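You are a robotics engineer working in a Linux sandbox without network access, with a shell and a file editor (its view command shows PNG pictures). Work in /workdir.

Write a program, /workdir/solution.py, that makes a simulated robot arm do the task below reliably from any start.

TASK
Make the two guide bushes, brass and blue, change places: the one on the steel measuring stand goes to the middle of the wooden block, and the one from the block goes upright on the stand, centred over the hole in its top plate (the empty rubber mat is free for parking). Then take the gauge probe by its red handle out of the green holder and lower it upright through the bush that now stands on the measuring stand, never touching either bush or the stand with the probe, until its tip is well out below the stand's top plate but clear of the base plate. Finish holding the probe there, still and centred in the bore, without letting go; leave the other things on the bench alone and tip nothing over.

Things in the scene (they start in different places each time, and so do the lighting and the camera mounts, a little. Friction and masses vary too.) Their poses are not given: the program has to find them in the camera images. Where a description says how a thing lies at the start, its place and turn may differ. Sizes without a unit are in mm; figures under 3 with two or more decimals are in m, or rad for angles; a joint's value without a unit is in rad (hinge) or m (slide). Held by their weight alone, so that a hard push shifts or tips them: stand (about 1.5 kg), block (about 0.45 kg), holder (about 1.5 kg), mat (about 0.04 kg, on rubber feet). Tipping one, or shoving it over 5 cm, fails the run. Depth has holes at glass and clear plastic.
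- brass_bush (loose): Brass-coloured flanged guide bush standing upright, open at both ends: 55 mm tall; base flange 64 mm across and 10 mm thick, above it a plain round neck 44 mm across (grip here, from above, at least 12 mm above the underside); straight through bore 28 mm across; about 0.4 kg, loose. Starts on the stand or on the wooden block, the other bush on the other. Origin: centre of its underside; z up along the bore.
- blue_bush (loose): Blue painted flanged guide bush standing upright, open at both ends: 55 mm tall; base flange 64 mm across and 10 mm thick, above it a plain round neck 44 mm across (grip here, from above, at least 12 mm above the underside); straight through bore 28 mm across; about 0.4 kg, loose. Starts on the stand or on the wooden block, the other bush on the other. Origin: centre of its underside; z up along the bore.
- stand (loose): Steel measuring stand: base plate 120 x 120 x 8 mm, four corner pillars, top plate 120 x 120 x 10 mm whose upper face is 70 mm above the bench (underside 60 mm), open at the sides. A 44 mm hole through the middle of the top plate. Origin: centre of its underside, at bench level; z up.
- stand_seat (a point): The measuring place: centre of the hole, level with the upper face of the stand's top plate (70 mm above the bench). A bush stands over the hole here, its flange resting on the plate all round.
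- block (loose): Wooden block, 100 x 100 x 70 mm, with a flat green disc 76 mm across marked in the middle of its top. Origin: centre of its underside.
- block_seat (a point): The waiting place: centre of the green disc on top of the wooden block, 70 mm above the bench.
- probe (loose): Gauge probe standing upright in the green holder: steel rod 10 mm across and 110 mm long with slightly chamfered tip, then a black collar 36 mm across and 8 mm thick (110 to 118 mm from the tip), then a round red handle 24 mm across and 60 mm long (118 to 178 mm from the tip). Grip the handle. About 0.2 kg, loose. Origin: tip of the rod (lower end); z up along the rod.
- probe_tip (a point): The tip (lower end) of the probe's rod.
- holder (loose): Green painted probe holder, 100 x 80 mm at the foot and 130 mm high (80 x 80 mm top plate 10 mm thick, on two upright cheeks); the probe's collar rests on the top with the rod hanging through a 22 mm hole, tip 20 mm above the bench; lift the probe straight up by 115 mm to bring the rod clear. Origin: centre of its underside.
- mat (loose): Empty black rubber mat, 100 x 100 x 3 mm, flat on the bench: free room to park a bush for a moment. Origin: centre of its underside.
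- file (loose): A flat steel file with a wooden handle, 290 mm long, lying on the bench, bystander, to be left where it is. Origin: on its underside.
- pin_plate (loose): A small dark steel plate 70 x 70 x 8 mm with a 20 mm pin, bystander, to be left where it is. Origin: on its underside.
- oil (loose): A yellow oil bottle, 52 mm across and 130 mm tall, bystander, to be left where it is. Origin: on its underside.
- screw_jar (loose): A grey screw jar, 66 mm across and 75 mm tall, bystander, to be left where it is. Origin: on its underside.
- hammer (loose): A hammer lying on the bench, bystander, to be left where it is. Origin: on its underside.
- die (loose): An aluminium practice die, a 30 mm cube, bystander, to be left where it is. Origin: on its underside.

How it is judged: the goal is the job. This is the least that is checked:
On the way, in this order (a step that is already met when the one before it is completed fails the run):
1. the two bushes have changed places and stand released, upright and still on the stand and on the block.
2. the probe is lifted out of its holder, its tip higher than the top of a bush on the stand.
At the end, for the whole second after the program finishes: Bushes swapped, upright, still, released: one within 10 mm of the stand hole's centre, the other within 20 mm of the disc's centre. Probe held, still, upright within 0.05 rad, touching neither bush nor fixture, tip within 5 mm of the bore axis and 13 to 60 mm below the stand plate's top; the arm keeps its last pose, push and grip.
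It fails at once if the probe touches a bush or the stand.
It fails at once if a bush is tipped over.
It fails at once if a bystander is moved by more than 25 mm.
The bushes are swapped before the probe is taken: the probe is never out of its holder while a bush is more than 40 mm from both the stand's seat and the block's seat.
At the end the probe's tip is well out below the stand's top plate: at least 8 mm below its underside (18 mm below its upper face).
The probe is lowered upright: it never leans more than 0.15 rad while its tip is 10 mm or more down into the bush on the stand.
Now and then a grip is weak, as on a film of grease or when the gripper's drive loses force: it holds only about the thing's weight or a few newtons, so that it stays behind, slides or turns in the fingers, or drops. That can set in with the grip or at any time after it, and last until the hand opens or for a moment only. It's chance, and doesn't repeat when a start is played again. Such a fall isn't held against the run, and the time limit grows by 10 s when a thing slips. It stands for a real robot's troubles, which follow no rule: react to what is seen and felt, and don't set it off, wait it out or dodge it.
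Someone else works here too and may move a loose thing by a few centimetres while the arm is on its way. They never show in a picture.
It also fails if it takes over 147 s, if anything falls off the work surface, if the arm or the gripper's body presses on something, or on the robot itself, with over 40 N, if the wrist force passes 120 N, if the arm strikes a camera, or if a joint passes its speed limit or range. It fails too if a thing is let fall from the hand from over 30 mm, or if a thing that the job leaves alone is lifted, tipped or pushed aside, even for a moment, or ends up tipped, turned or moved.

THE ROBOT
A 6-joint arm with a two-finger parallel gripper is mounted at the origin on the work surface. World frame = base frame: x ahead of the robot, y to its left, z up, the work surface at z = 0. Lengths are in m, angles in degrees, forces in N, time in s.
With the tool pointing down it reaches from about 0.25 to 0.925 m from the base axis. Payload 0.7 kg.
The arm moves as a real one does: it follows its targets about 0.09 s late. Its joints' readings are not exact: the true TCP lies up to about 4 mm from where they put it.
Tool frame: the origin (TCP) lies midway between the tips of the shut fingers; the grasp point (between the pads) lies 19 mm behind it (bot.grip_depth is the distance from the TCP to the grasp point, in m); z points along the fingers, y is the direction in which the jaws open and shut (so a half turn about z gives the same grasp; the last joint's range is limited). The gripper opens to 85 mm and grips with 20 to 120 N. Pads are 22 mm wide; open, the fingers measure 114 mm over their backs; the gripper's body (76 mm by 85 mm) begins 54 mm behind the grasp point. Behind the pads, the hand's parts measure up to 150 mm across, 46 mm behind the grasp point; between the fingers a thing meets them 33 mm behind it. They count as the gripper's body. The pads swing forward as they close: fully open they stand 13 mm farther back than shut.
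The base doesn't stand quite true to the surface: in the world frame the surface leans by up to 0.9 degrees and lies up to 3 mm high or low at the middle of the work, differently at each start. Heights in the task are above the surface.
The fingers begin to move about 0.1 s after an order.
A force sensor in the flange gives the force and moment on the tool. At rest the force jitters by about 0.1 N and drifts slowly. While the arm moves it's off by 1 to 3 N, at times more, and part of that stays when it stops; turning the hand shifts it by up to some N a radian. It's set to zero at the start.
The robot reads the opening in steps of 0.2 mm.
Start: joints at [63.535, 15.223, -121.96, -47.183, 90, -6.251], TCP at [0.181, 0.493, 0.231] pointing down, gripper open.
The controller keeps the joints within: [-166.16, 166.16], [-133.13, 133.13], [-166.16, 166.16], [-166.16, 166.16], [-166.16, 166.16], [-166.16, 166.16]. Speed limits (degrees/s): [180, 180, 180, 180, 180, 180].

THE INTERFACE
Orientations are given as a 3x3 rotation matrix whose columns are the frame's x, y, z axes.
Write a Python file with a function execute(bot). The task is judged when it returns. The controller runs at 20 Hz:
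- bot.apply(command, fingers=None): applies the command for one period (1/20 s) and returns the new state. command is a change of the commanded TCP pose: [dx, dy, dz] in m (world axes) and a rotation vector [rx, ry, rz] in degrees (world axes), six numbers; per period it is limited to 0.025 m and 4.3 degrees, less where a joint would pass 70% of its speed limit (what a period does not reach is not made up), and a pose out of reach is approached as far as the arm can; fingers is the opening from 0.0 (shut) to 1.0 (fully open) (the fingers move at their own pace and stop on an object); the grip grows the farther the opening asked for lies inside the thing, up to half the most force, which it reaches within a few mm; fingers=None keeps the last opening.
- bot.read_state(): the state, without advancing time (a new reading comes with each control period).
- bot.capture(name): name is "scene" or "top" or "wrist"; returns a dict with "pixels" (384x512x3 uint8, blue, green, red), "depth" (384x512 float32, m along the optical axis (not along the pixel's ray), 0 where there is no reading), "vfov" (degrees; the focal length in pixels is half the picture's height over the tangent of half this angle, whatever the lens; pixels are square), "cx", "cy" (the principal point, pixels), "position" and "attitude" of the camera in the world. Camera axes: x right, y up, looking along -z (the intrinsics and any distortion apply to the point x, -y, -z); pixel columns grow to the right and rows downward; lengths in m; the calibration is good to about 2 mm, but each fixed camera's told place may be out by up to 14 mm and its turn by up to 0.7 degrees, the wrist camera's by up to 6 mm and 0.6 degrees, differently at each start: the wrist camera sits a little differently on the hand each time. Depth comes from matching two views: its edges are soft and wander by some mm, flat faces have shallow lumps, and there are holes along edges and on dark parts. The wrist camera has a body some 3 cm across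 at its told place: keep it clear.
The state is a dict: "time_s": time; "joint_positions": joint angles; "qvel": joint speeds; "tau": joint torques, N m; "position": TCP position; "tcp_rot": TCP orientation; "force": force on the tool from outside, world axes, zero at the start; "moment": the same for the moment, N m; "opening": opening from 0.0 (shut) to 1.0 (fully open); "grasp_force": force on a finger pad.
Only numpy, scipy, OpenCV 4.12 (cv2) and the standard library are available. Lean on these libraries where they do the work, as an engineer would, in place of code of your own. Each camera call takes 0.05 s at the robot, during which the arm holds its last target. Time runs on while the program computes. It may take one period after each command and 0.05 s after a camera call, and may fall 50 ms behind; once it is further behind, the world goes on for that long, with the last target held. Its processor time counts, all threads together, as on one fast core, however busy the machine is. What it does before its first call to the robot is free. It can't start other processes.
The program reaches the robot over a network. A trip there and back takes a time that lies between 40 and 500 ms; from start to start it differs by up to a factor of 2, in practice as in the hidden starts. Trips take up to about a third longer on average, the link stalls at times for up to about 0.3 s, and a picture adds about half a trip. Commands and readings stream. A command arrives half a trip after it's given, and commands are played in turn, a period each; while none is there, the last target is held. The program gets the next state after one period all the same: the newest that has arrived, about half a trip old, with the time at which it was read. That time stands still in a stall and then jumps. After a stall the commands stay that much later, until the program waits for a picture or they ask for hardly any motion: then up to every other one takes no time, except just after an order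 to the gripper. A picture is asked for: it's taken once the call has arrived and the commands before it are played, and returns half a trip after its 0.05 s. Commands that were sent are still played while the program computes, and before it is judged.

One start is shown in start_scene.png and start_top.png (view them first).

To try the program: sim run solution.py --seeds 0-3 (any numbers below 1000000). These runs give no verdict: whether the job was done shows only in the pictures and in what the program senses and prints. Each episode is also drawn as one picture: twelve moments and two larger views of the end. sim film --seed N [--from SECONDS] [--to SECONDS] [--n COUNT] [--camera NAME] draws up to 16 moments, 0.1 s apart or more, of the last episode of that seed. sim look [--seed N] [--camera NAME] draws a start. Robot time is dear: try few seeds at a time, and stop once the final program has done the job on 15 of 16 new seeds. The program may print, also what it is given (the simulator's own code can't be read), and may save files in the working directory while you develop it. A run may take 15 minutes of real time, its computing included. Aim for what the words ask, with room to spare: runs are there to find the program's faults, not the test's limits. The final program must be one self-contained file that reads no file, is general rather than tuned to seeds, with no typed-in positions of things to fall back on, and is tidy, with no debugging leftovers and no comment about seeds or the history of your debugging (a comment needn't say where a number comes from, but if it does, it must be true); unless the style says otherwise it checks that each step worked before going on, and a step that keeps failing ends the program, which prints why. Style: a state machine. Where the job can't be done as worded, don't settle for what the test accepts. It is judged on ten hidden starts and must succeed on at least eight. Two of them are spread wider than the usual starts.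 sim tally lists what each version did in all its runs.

View /workdir/start_scene.png

View /workdir/start_top.png

```bash
cd /workdir; ls -la; sim --help; sim run --help; sim look --help; sim film --help; nproc; python3 -V
```

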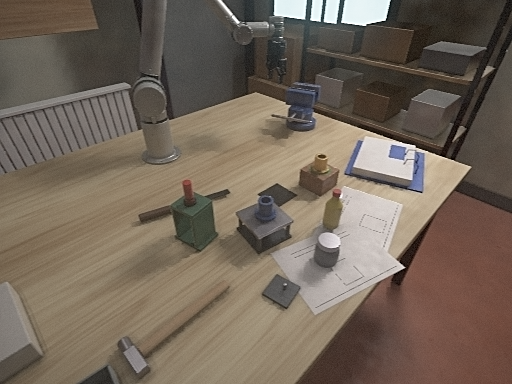

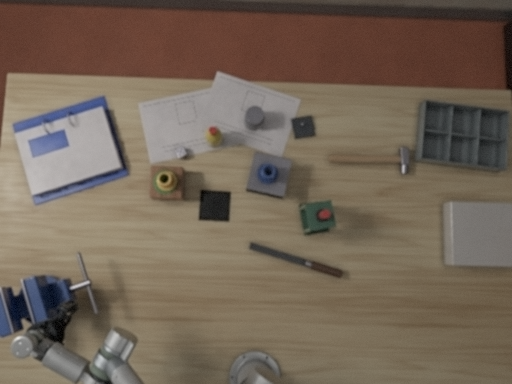

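```text
total 548
drwxr-xr-x  3 agent agent   4096 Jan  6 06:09 .
drwxr-xr-x 23 root  root    4096 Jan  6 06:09 ..
drwxr-xr-x  2 agent agent   4096 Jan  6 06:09 pics
-rw-r--r--  1 agent agent 304144 Jan  1  1970 start_scene.png
-rw-r--r--  1 agent agent 240257 Jan  1  1970 start_top.png
usage: sim [-h] {run,look,film,tally} ...

positional arguments:
  {run,look,film,tally}

options:
  -h, --help            show this help message and exit
usage: sim run [-h] [--seeds SEEDS] [--film] program

positional arguments:
  program

options:
  -h, --help     show this help message and exit
  --seeds SEEDS
  --film
usage: sim look [-h] [--seed SEED] [--camera CAMERA]

options:
  -h, --help       show this help message and exit
  --seed SEED
  --camera CAMERA
usage: sim film [-h] [--seed SEED] [--from START] [--to STOP] [--n N]
                [--camera CAMERA]

options:
  -h, --help       show this help message and exit
  --seed SEED
  --from START
  --to STOP
  --n N
  --camera CAMERA
4
Python 3.13.15
```

```bash
cd /workdir; for s in 1 2 3 4 5 6; do sim look --seed $s --camera top; done; sim look --seed 1 --camera wrist; ls pics; python3 -c "import matplotlib; print('mpl')"; sim tally
```

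```text
picture: /workdir/pics/look_1.png
picture: /workdir/pics/look_2.png
picture: /workdir/pics/look_3.png
picture: /workdir/pics/look_4.png
picture: /workdir/pics/look_5.png
picture: /workdir/pics/look_6.png
picture: /workdir/pics/look_7.png
look_1.png
look_2.png
look_3.png
look_4.png
look_5.png
look_6.png
look_7.png
no runs yet
Traceback (most recent call last):
  File "<string>", line 1, in <module>
    import matplotlib; print('mpl')
    ^^^^^^^^^^^^^^^^^
ModuleNotFoundError: No module named 'matplotlib'
```

```bash
cd /workdir; python3 -c "
import cv2,numpy as np
im=[cv2.imread(f'pics/look_{i}.png') for i in range(1,8)]
print([i.shape for i in im])
cv2.imwrite('m.png',np.vstack([np.hstack(im[:3]),np.hstack(im[3:6])]))"
```

View /workdir/m.png

View /workdir/pics/look_7.png

```text
[(384, 512, 3), (384, 512, 3), (384, 512, 3), (384, 512, 3), (384, 512, 3), (384, 512, 3), (384, 512, 3)]
```

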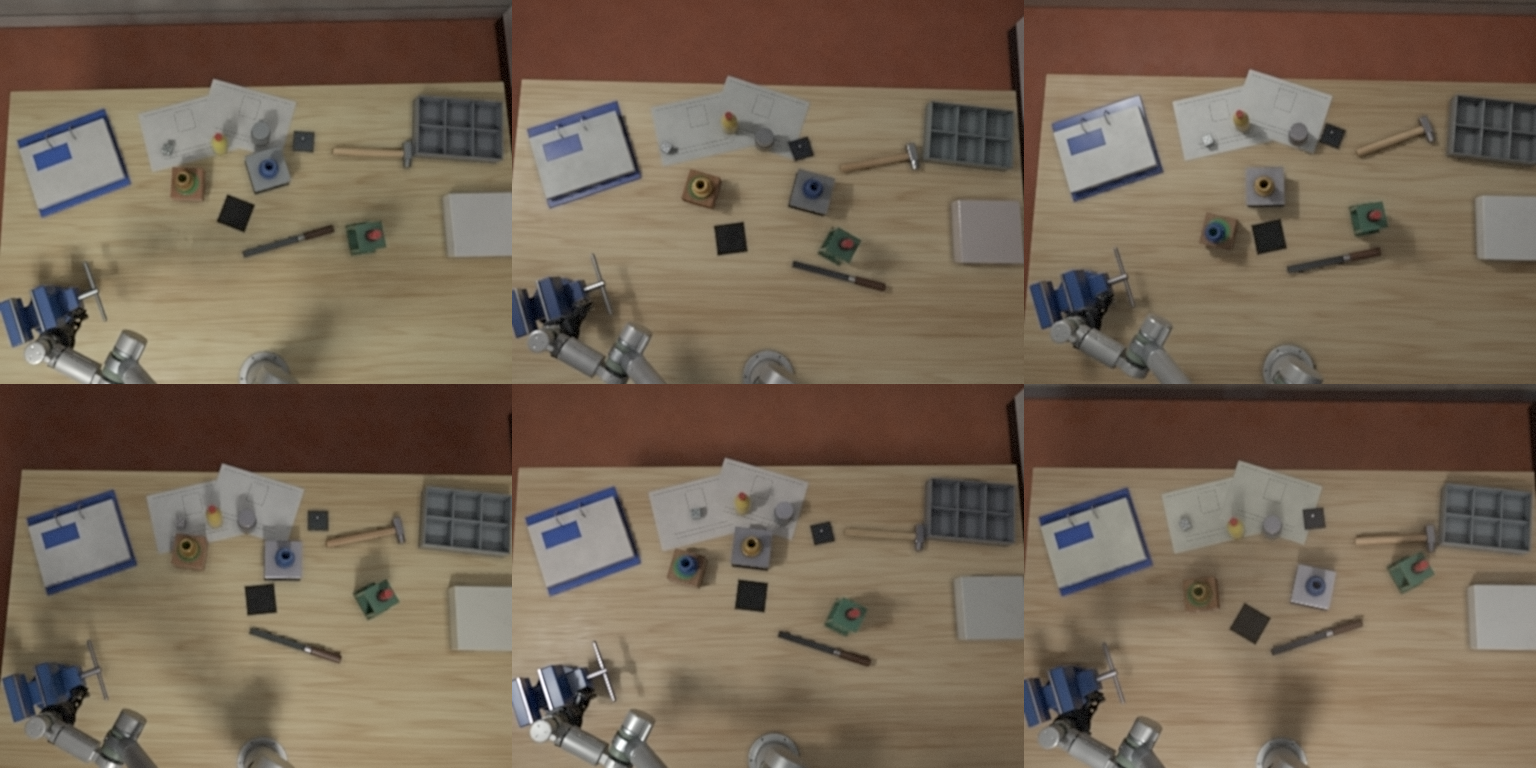

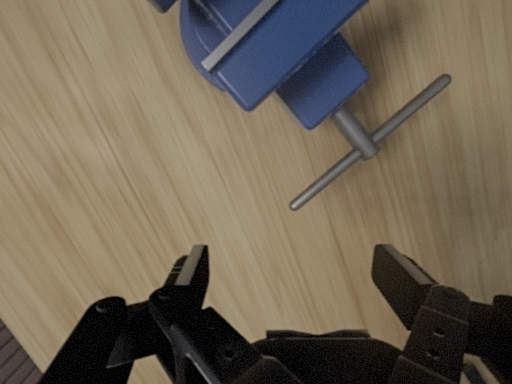

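```bash
cd /workdir; mkdir -p dev; cat > dev/e0.py <<'E'
import numpy as np, pickle, time
def execute(bot):
    s=bot.read_state(); print(s, bot.grip_depth, [a for a in dir(bot) if a[0]!='_'])
    d={'s':s}
    for n in ('top','scene','wrist'):
        c=bot.capture(n); d[n]=c
        print(n,{k:v for k,v in c.items() if k not in('pixels','depth')}, bot.read_state()['time_s'])
    R=np.array(s['tcp_rot']);c=d['wrist']
    print(R.T@(np.array(c['position'])-s['position']), R.T@np.array(c['attitude']))
    pickle.dump(d,open('/workdir/dev/s_%d.pkl'%int(time.time()*1000),'wb'))
E
sim run dev/e0.py --seeds 0-2; ls dev
```

```text
seed 0: ran (2.75 s)
  peaks (forces smoothed over 0.04 s; joint_speed as a share of its limit): {'wrist_N': 0.02, 'joint_speed': 0.0}
  printed:
    {'time_s': 0.0, 'joint_positions': array([  63.53528071,   15.25282263, -121.98639414,  -47.16225799,
             90.00032265,   -6.25119729]), 'qvel': array([ 0.08430662, -0.04426985, -0.14615739, -0.07546342, -0.12938781,
           -0.02486793]), 'tau': array([-2.60605228e-02, -2.17824526e+01,  9.14569676e+00, -2.52882534e+00,
           -8.29931303e-03,  8.38779629e-03]), 'position': array([0.18125913, 0.49237665, 0.230789  ]), 'tcp_rot': array([[ 3.45519278e-01,  9.38411458e-01, -6.03626498e-04],
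           [ 9.38410703e-01, -3.45519772e-01, -1.19992038e-03],
           [-1.33458393e-03, -1.51853943e-04, -9.99999098e-01]]), 'force': array([0., 0., 0.]), 'moment': array([-4.96448958e-05, -6.98519544e-04,  4.22541737e-04]), 'grasp_force': 0.0, 'opening': 1.0003747072599531} 0.0187 ['PlanningError', 'apply', 'capture', 'grip_depth', 'read_state']
    top {'vfov': 47.04366180867629, 'cx': 248.3715805788454, 'cy': 195.14626649717036, 'position': array([0.37487735, 0.02334882, 1.42550894]), 'attitude': array([[-0.01301263,  0.98994389, -0.14086081],
           [-0.99988575, -0.01396602, -0.00578184],
           [-0.00769096,  0.14076948,  0.99001253]])} 0.3417
    scene {'vfov': 65.75098468756586, 'cx': 258.0012832856954, 'cy': 194.49060252713602, 'position': array([ 1.04296259, -0.48627971,  0.6476421 ]), 'attitude': array([[ 0.72898915, -0.42860913,  0.53373124],
           [ 0.68447678,  0.44713918, -0.57581081],
           [ 0.00814562,  0.78508647,  0.61933261]])} 0.825
    wrist {'vfov': 69.98445599701496, 'cx': 255.0103162946604, 'cy': 193.4528685290427, 'position': array([0.18403347, 0.56601225, 0.37319602]), 'attitude': array([[ 9.37969335e-01,  3.32570874e-01,  9.80313236e-02],
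           [-3.46718106e-01,  8.99929130e-01,  2.64412774e-01],
           [-2.85256376e-04, -2.82000309e-01,  9.59414272e-01]])} 1.3083
    [ 0.06986897 -0.02286071 -0.14249692] [[-1.27711424e-03  9.59789129e-01  2.80719071e-01]
     [ 9.99999175e-01  1.18783415e-03  4.88185146e-04]
     [ 1.35107097e-04  2.80719463e-01 -9.59789855e-01]]
seed 1: ran (3.13 s, 0.05 s of it while the program computed)
  peaks (forces smoothed over 0.04 s; joint_speed as a share of its limit): {'wrist_N': 0.02, 'joint_speed': 0.0}
  printed:
    {'time_s': 0.0, 'joint_positions': array([  63.53570906,   15.25255812, -121.98678003,  -47.16222724,
             90.00051496,   -6.25092488]), 'qvel': array([-0.03157998,  0.02269676, -0.11626917, -0.04667695,  0.13094709,
            0.14491721]), 'tau': array([-1.93756622e-01, -1.66519497e+01,  9.26388487e+00, -2.53792132e+00,
            8.97712740e-03,  1.94720780e-02]), 'position': array([0.18125339, 0.4923755 , 0.23078863]), 'tcp_rot': array([[ 3.45516722e-01,  9.38412396e-01, -6.07805565e-04],
           [ 9.38411641e-01, -3.45517222e-01, -1.20080619e-03],
           [-1.33685871e-03, -1.55473198e-04, -9.99999094e-01]]), 'force': array([0., 0., 0.]), 'moment': array([0.00809624, 0.00539718, 0.00305075]), 'grasp_force': 0.0, 'opening': 1.0003747072599531} 0.0187 ['PlanningError', 'apply', 'capture', 'grip_depth', 'read_state']
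    top {'vfov': 47.04366180867629, 'cx': 248.3715805788454, 'cy': 195.14626649717036, 'position': array([0.36498309, 0.05002587, 1.43996823]), 'attitude': array([[-0.01981468,  0.99040325, -0.13678003],
           [-0.99976641, -0.02080876, -0.00584164],
           [-0.00863181,  0.13663233,  0.99058422]])} 0.4583
    scene {'vfov': 65.75098468756586, 'cx': 258.0012832856954, 'cy': 194.49060252713602, 'position': array([ 1.05649279, -0.49943887,  0.59760062]), 'attitude': array([[ 0.74031206, -0.39447601,  0.54435902],
           [ 0.67226262,  0.43318431, -0.60034517],
           [ 0.00101398,  0.81039499,  0.58588304]])} 1.0583
    wrist {'vfov': 69.98445599701496, 'cx': 255.0103162946604, 'cy': 193.4528685290427, 'position': array([0.18402843, 0.56601182, 0.37319933]), 'attitude': array([[ 9.37971178e-01,  3.32565424e-01,  9.80321815e-02],
           [-3.46713119e-01,  8.99931244e-01,  2.64412122e-01],
           [-2.87893776e-04, -2.81999993e-01,  9.59414364e-01]])} 1.65
    [ 0.06986961 -0.02286063 -0.14250069] [[-1.27451460e-03  9.59789864e-01  2.80716570e-01]
     [ 9.99999179e-01  1.18561610e-03  4.86509366e-04]
     [ 1.34124673e-04  2.80716959e-01 -9.59790587e-01]]
seed 2: ran (2.84 s)
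  peaks (forces smoothed over 0.04 s; joint_speed as a share of its limit): {'wrist_N': 0.02, 'joint_speed': 0.0}
  printed:
    {'time_s': 0.0, 'joint_positions': array([  63.53544737,   15.25303768, -121.98627915,  -47.16236953,
             90.00019984,   -6.25085877]), 'qvel': array([-0.04309886, -0.06553717,  0.08217968,  0.10715655,  0.10935041,
           -0.13494559]), 'tau': array([ 1.70308107e-02, -2.19084662e+01,  1.12906198e+01, -2.52594764e+00,
           -4.81139745e-03, -1.48803003e-02]), 'position': array([0.18125868, 0.49237811, 0.23078817]), 'tcp_rot': array([[ 3.45522092e-01,  9.38410423e-01, -6.01614994e-04],
           [ 9.38409667e-01, -3.45522584e-01, -1.20069807e-03],
           [-1.33461915e-03, -1.49693617e-04, -9.99999098e-01]]), 'force': array([0., 0., 0.]), 'moment': array([-0.00012429,  0.00117621,  0.00088697]), 'grasp_force': 0.0, 'opening': 1.0003747072599531} 0.0187 ['PlanningError', 'apply', 'capture', 'grip_depth', 'read_state']
    top {'vfov': 47.04366180867629, 'cx': 248.3715805788454, 'cy': 195.14626649717036, 'position': array([0.36172007, 0.04686774, 1.45086867]), 'attitude': array([[ 0.01314988,  0.98831601, -0.15185038],
           [-0.99985763,  0.01460248,  0.00845477],
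           [ 0.01057338,  0.15171758,  0.98836733]])} 0.3583
    scene {'vfov': 65.75098468756586, 'cx': 258.0012832856954, 'cy': 194.49060252713602, 'position': array([ 1.0578785 , -0.47475567,  0.62269571]), 'attitude': array([[ 0.72079562, -0.42651689,  0.54638541],
           [ 0.69312294,  0.45017084, -0.56296253],
           [-0.00585374,  0.78449319,  0.62010981]])} 0.875
    wrist {'vfov': 69.98445599701496, 'cx': 255.0103162946604, 'cy': 193.4528685290427, 'position': array([0.18404199, 0.56600714, 0.3732063 ]), 'attitude': array([[ 9.37968926e-01,  3.32572489e-01,  9.80297538e-02],
           [-3.46719212e-01,  8.99929505e-01,  2.64410050e-01],
           [-2.84359391e-04, -2.81997210e-01,  9.59415183e-01]])} 1.3917
    [ 0.06986582 -0.02284992 -0.14250808] [[-1.27529464e-03  9.59790048e-01  2.80715939e-01]
     [ 9.99999178e-01  1.18573534e-03  4.88880733e-04]
     [ 1.36368052e-04  2.80716331e-01 -9.59790770e-01]]
3 run
e0.py
s_1799215831629.pkl
s_1799215831972.pkl
s_1799215834177.pkl
```

```bash
cd /workdir; cat > dev/u.py <<'E'
import numpy as np, cv2, pickle, glob
def cloud(c):
    d=c['depth'];h,w=d.shape;f=h/2/np.tan(np.radians(c['vfov'])/2)
    u,v=np.meshgrid(np.arange(w),np.arange(h))
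    P=np.stack([(u-c['cx'])/f*d,-(v-c['cy'])/f*d,-d],-1)@np.array(c['attitude']).T+c['position']
    P[d<=0]=np.nan
    return P
def zimg(c,lo=-.02,hi=.2):
    z=cloud(c)[...,2]
    im=cv2.applyColorMap(np.clip(np.nan_to_num((z-lo)/(hi-lo))*255,0,255).astype('u1'),cv2.COLORMAP_TURBO)
    im[np.isnan(z)]=0
    return im
E
cd dev; python3 -c "
from u import *
d=pickle.load(open(sorted(glob.glob('s_*'))[0],'rb'))
cv2.imwrite('../m.png',np.vstack([np.hstack([d[n]['pixels'] for n in ('top','scene','wrist')]),np.hstack([zimg(d[n]) for n in ('top','scene','wrist')])]))
c=d['top']
cv2.imwrite('../m2.png',cv2.resize(np.vstack([c['pixels'][90:270,120:400],zimg(c)[90:270,120:400]]),None,fx=3.5,fy=3.5,interpolation=0))
P=cloud(c)
for p in [(167,180),(268,172),(325,214),(214,205)]: print(P[p[1],p[0]])
"
```

View /workdir/m.png

View /workdir/m2.png

```text
[0.63011277 0.30520486 0.00892012]
[ 0.65984769 -0.02927843  0.02085008]
[ 0.52411595 -0.21839851  0.00965076]
[0.54826937 0.14703134 0.01267298]
```

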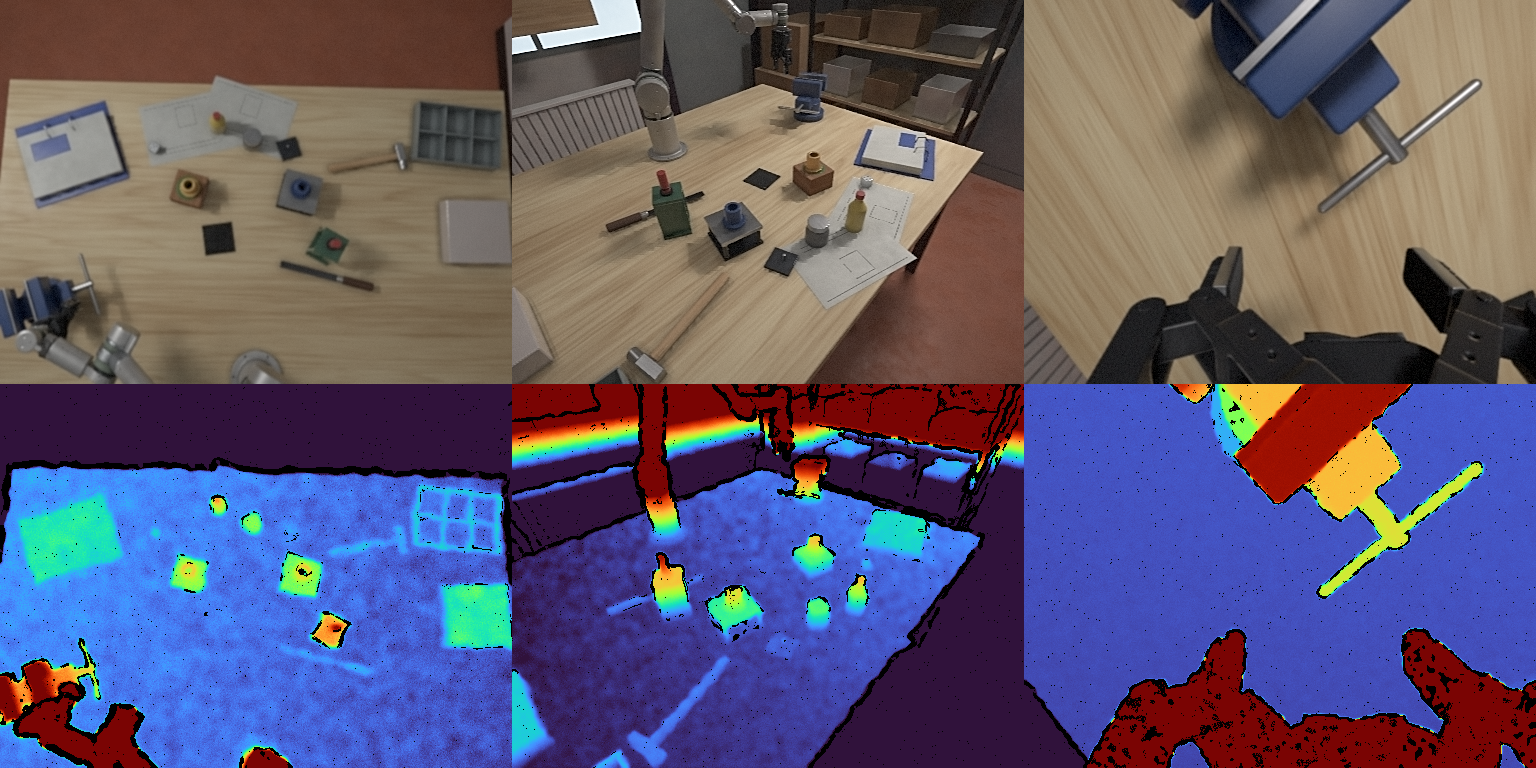

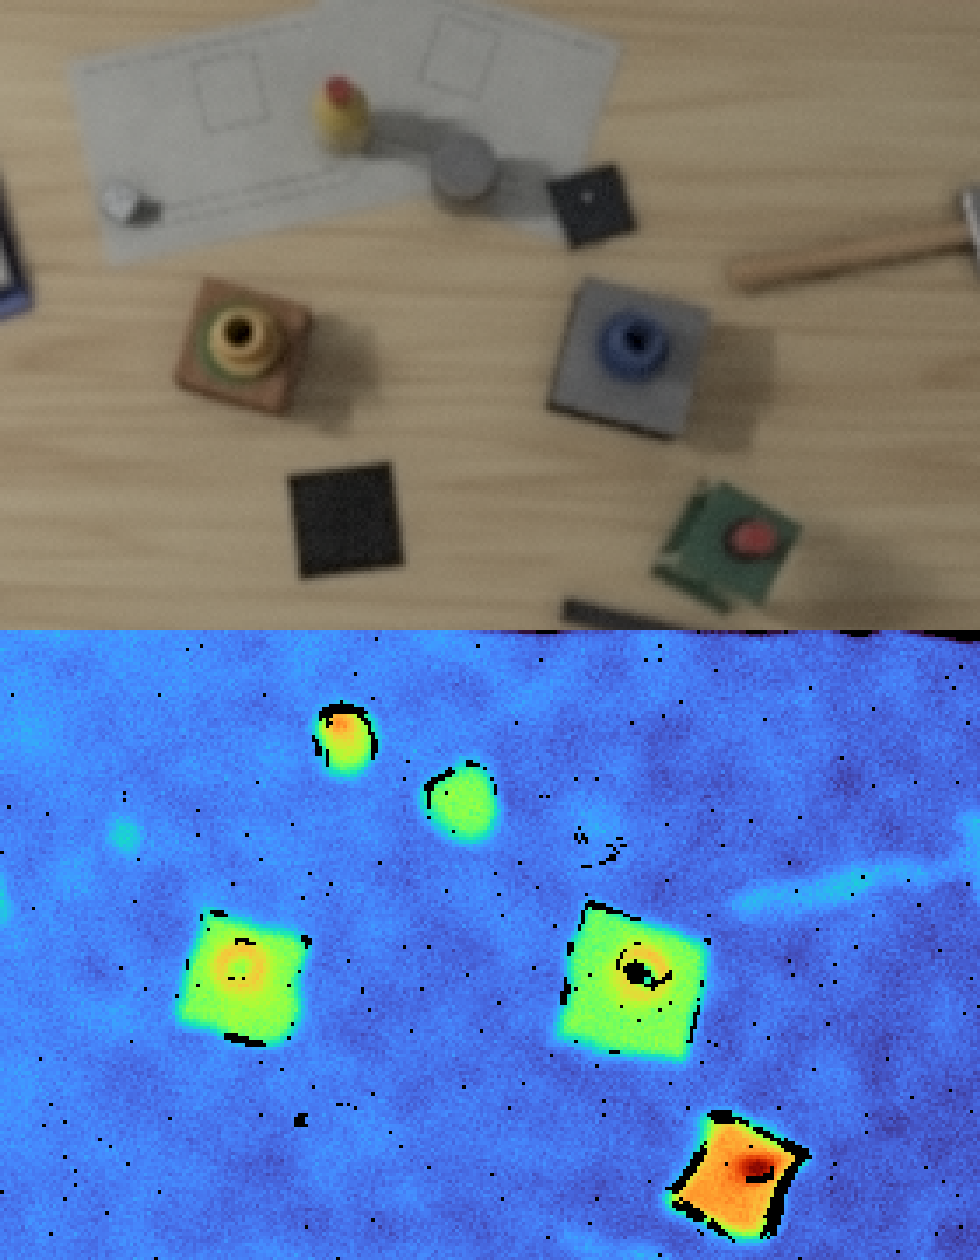

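```bash
cd /workdir; cat > dev/e1.py <<'E'
import numpy as np, pickle, time, cv2
from scipy import ndimage as ni
from scipy.spatial.transform import Rotation as Rot
def cloud(c):
    d=c['depth'];h,w=d.shape;f=h/2/np.tan(np.radians(c['vfov'])/2)
    u,v=np.meshgrid(np.arange(w),np.arange(h))
    P=np.stack([(u-c['cx'])/f*d,-(v-c['cy'])/f*d,-d],-1)@np.array(c['attitude']).T+c['position']
    P[d<=0]=np.nan
    return P
def down(y):
    y=np.radians(y);c,s=np.cos(y),np.sin(y)
    return np.array([[c,s,0],[s,-c,0],[0,0,-1.]])
def execute(bot):
    log=[];caps=[]
    s=bot.read_state(); st={'p':s['position'].copy(),'yaw':np.degrees(np.arctan2(s['tcp_rot'][1,0],s['tcp_rot'][0,0]))}
    def ap(c,f=None):
        s=bot.apply(c,f);log.append((s,st['p'].copy(),f));return s
    ap(np.r_[0,0,0,Rot.from_matrix(down(st['yaw'])@s['tcp_rot'].T).as_rotvec(degrees=True)])
    def move(p,yaw,v=.25,wait=10):
        p=np.array(p,float);d=p-st['p'];dy=yaw-st['yaw']
        n=int(max(np.linalg.norm(d)/v,abs(dy)/50,.4)*20*1.57)+1
        u=np.diff((1-np.cos(np.linspace(0,np.pi,n+1)))/2)
        for k in u:
            st['p']=st['p']+d*k;ap(np.r_[d*k,0,0,dy*k])
        st['yaw']=yaw
        for i in range(wait):s=ap(np.zeros(6))
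        print(np.round((s['position']-p)*1e3,2),s['force'].round(2),s['joint_positions'].round(),s['time_s'])
    def cap(tag,n='wrist'):
        c=bot.capture(n);c['tag']=tag;c['s']=bot.read_state();caps.append(c);return c
    c=cap('top','top');P=cloud(c);cap('scene','scene')
    ok=(P[...,0]>.3)&(P[...,0]<.8)&(abs(P[...,1])<.45)
    h=P[...,2]-np.median(P[...,2][ok])
    L,n=ni.label(ok&(h>.045))
    T={}
    for i in range(1,n+1):
        m=L==i
        if m.sum()<450:continue
        col=np.median(c['pixels'][m],0);xy=np.median(P[m],0);hh=np.median(h[m])
        print(m.sum(),col,xy,hh)
        k='holder' if hh>.1 else 'block' if col[2]>1.3*col[0] else 'stand'
        if k not in T or m.sum()>T[k][1]:T[k]=(xy[:2],m.sum())
    T={k:v[0] for k,v in T.items()}
    move([*st['p'][:2],.28],st['yaw'])
    b=T['block'];move([*b,.26],20);cap('block');move([*b,.17],20);cap('block')
    b=T['stand'];move([*b,.25],0);cap('stand');move([*b,.17],0);cap('stand');move([*b,.17],90);cap('stand');move([*b,.17],-90);cap('stand')
    move([*b,.26],0)
    b=T['holder'];move([*b,.26],0);cap('holder');move([*b,.225],0);cap('holder')
    for i in range(25):ap(np.zeros(6),0.)
    cap('shut')
    pickle.dump((caps,log),open('/workdir/dev/e1_%d.pkl'%int(time.time()*1000),'wb'))
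E
sim run dev/e1.py --seeds 3-4; cd dev;  python3 -c "
from u import *
for j,f in enumerate(sorted(glob.glob('e1_*'))):
  caps,log=pickle.load(open(f,'rb'))
  w=caps[2:]
  cv2.imwrite(f'../m{j}.png',np.vstack([np.hstack([c['pixels'] for c in w[i:i+3]]) for i in (0,3,6)]))
  cv2.imwrite(f'../z{j}.png',np.vstack([np.hstack([zimg(c) for c in w[i:i+3]]) for i in (0,3,6)]))
"
```

View /workdir/m0.png

View /workdir/z0.png

View /workdir/m1.png

```text
seed 3: stopped at 2.86 s: the program stopped with an error, or used up its computing time (2.86 s, 0.06 s of it while the program computed)
  peaks (forces smoothed over 0.04 s; joint_speed as a share of its limit): {'wrist_N': 0.85, 'joint_speed': 0.12}
  printed:
    Traceback (most recent call last):
      File "/workdir/dev/e1.py", line 44, in execute
        b=T['block'];move([*b,.26],20);cap('block');move([*b,.17],20);cap('block')
          ~^^^^^^^^^
    KeyError: 'block'
    1245 [101. 106. 112.] [0.57066597 0.07374719 0.0790453 ] 0.06876611522495035
    678 [63. 76. 61.] [ 0.475841   -0.23943636  0.1360538 ] 0.12577462064848288
    907 [69. 72. 68.] [0.42661199 0.21128578 0.07579905] 0.06551987168107098
    [-0.1  -0.19 -1.63] [ 0.19  0.01 -1.19] [  64.   11. -118.  -39.   90.   -6.] 2.6083
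seed 4: ran (34.22 s, 0.12 s of it while the program computed)
  peaks (forces smoothed over 0.04 s; joint_speed as a share of its limit): {'wrist_N': 1.54, 'joint_speed': 0.27}
  printed:
    773 [54. 78. 92.] [0.64423987 0.23945382 0.05351871] 0.06666847587041791
    1188 [117. 113. 115.] [ 0.6200124  -0.05594432  0.05483952] 0.06798928232231338
    580 [71. 86. 71.] [ 0.49643854 -0.34308921  0.11617299] 0.12932275538592963
    [-0.   -0.    0.51] [ 0.76  0.32 -0.17] [  64.   10. -118.  -38.   90.   -6.] 2.075
    [0.1  0.31 0.45] [-0.48  3.7  -0.38] [ 16.  29. -92. -32.  90.  -4.] 5.9167
    [0.87 0.52 0.48] [-0.17  3.29  0.18] [ 16.  36. -98. -44.  90.  -4.] 7.55
    [-0.07  0.23  0.32] [-0.13  4.41  0.37] [ -10.   23. -105.  -38.   90.  -10.] 10.4667
    [1.19 0.   2.67] [1.04 4.47 0.05] [ -10.   30. -110.  -51.   90.  -10.] 12.0833
    [-0.11  0.51  0.29] [ 1.53 -0.7   0.7 ] [ -10.   31. -110.  -51.   90. -100.] 15.9167
    [-0.04 -0.51  0.46] [5.66 5.92 0.47] [ -10.   31. -110.  -50.   90.   80.] 22.575
    [0.19 0.52 0.17] [-0.07  4.1  -1.23] [ -10.   23. -104.  -37.   90.  -10.] 26.4
    [0.06 0.31 0.53] [ 0.76  5.12 -0.24] [ -40.   20. -107.  -38.   90.  -40.] 28.9
    [0.23 0.18 0.15] [ 0.6   4.97 -0.35] [ -40.   24. -110.  -43.   90.  -40.] 30.5167
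seed 3 drawn, picture: /workdir/pics/film_5_3.png
seed 4 drawn, picture: /workdir/pics/film_5_4.png
2 run
```

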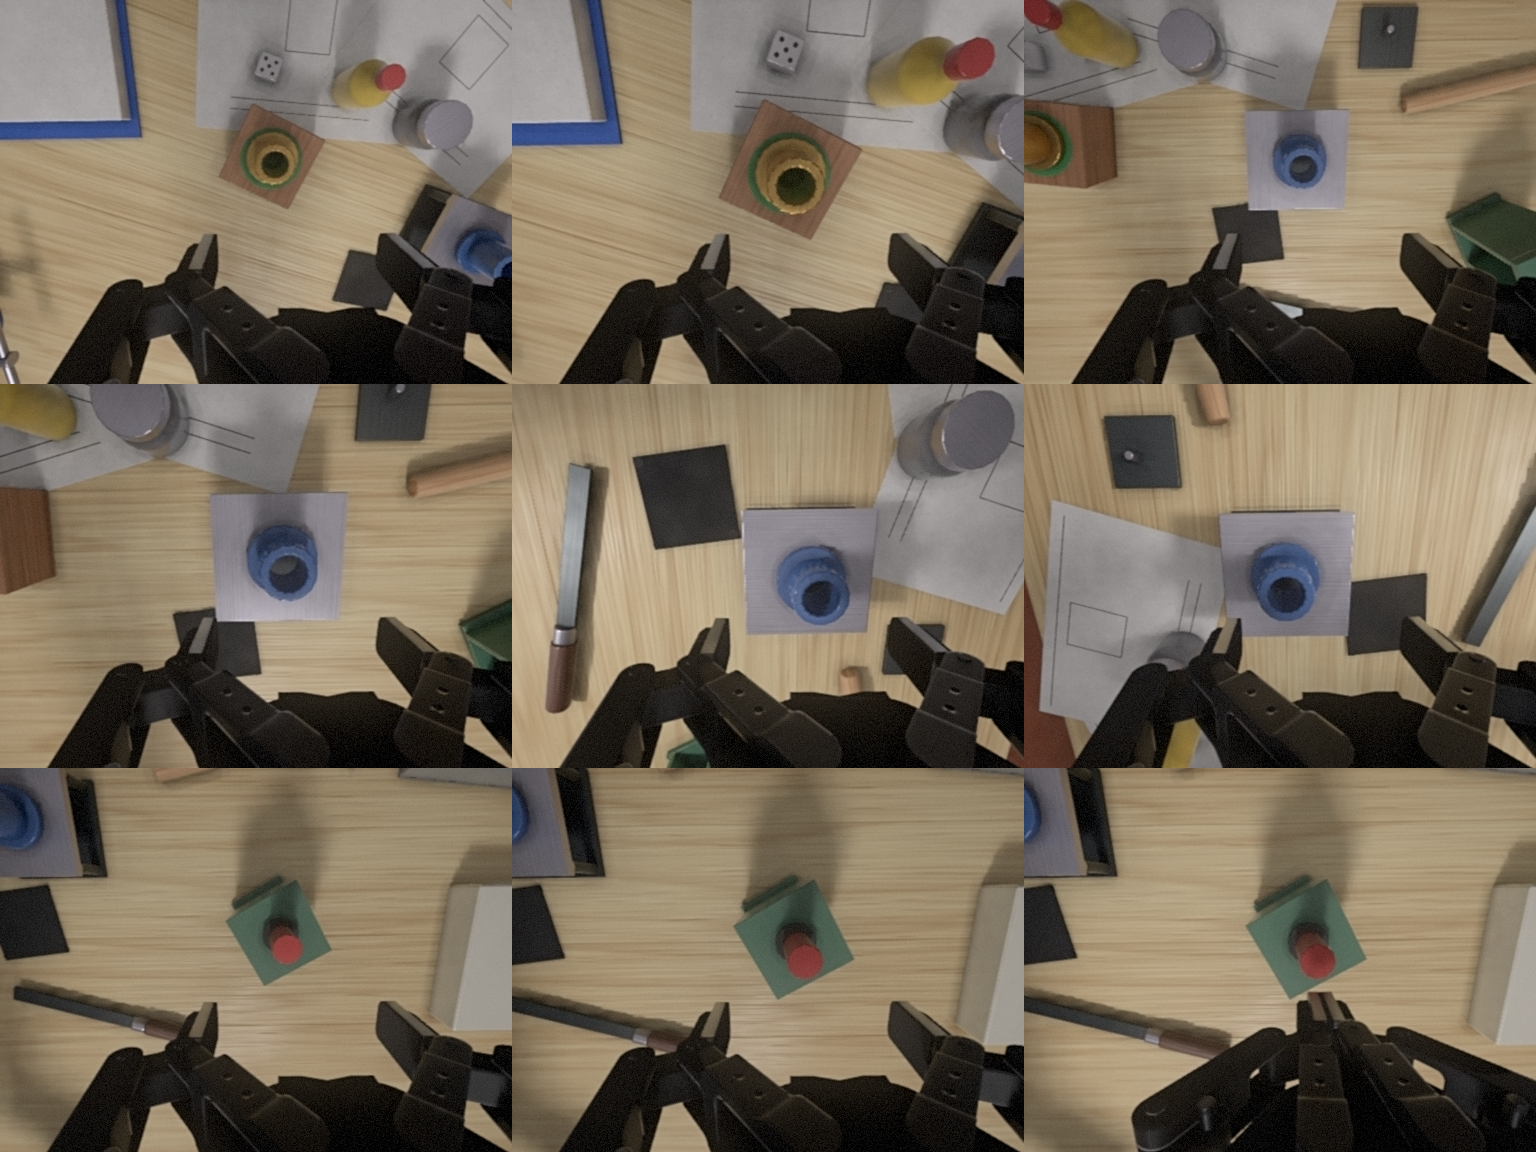

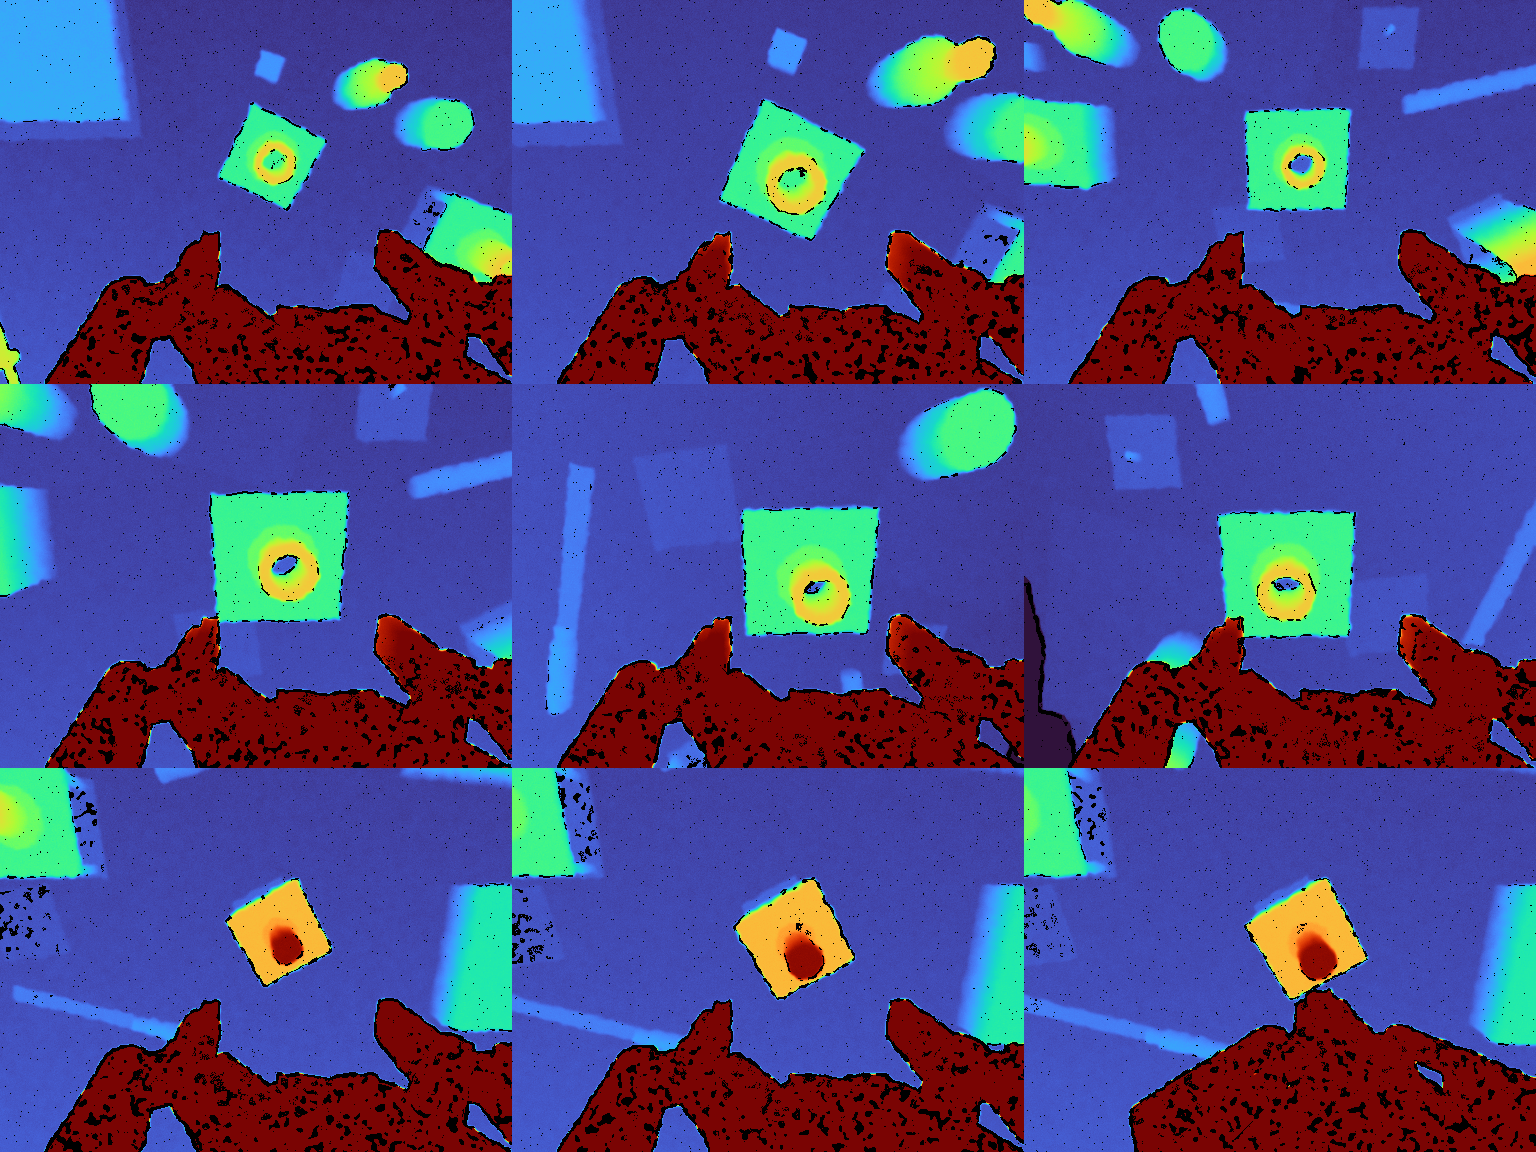

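```text
The path /workdir/m1.png does not exist. Please provide a valid path.
```

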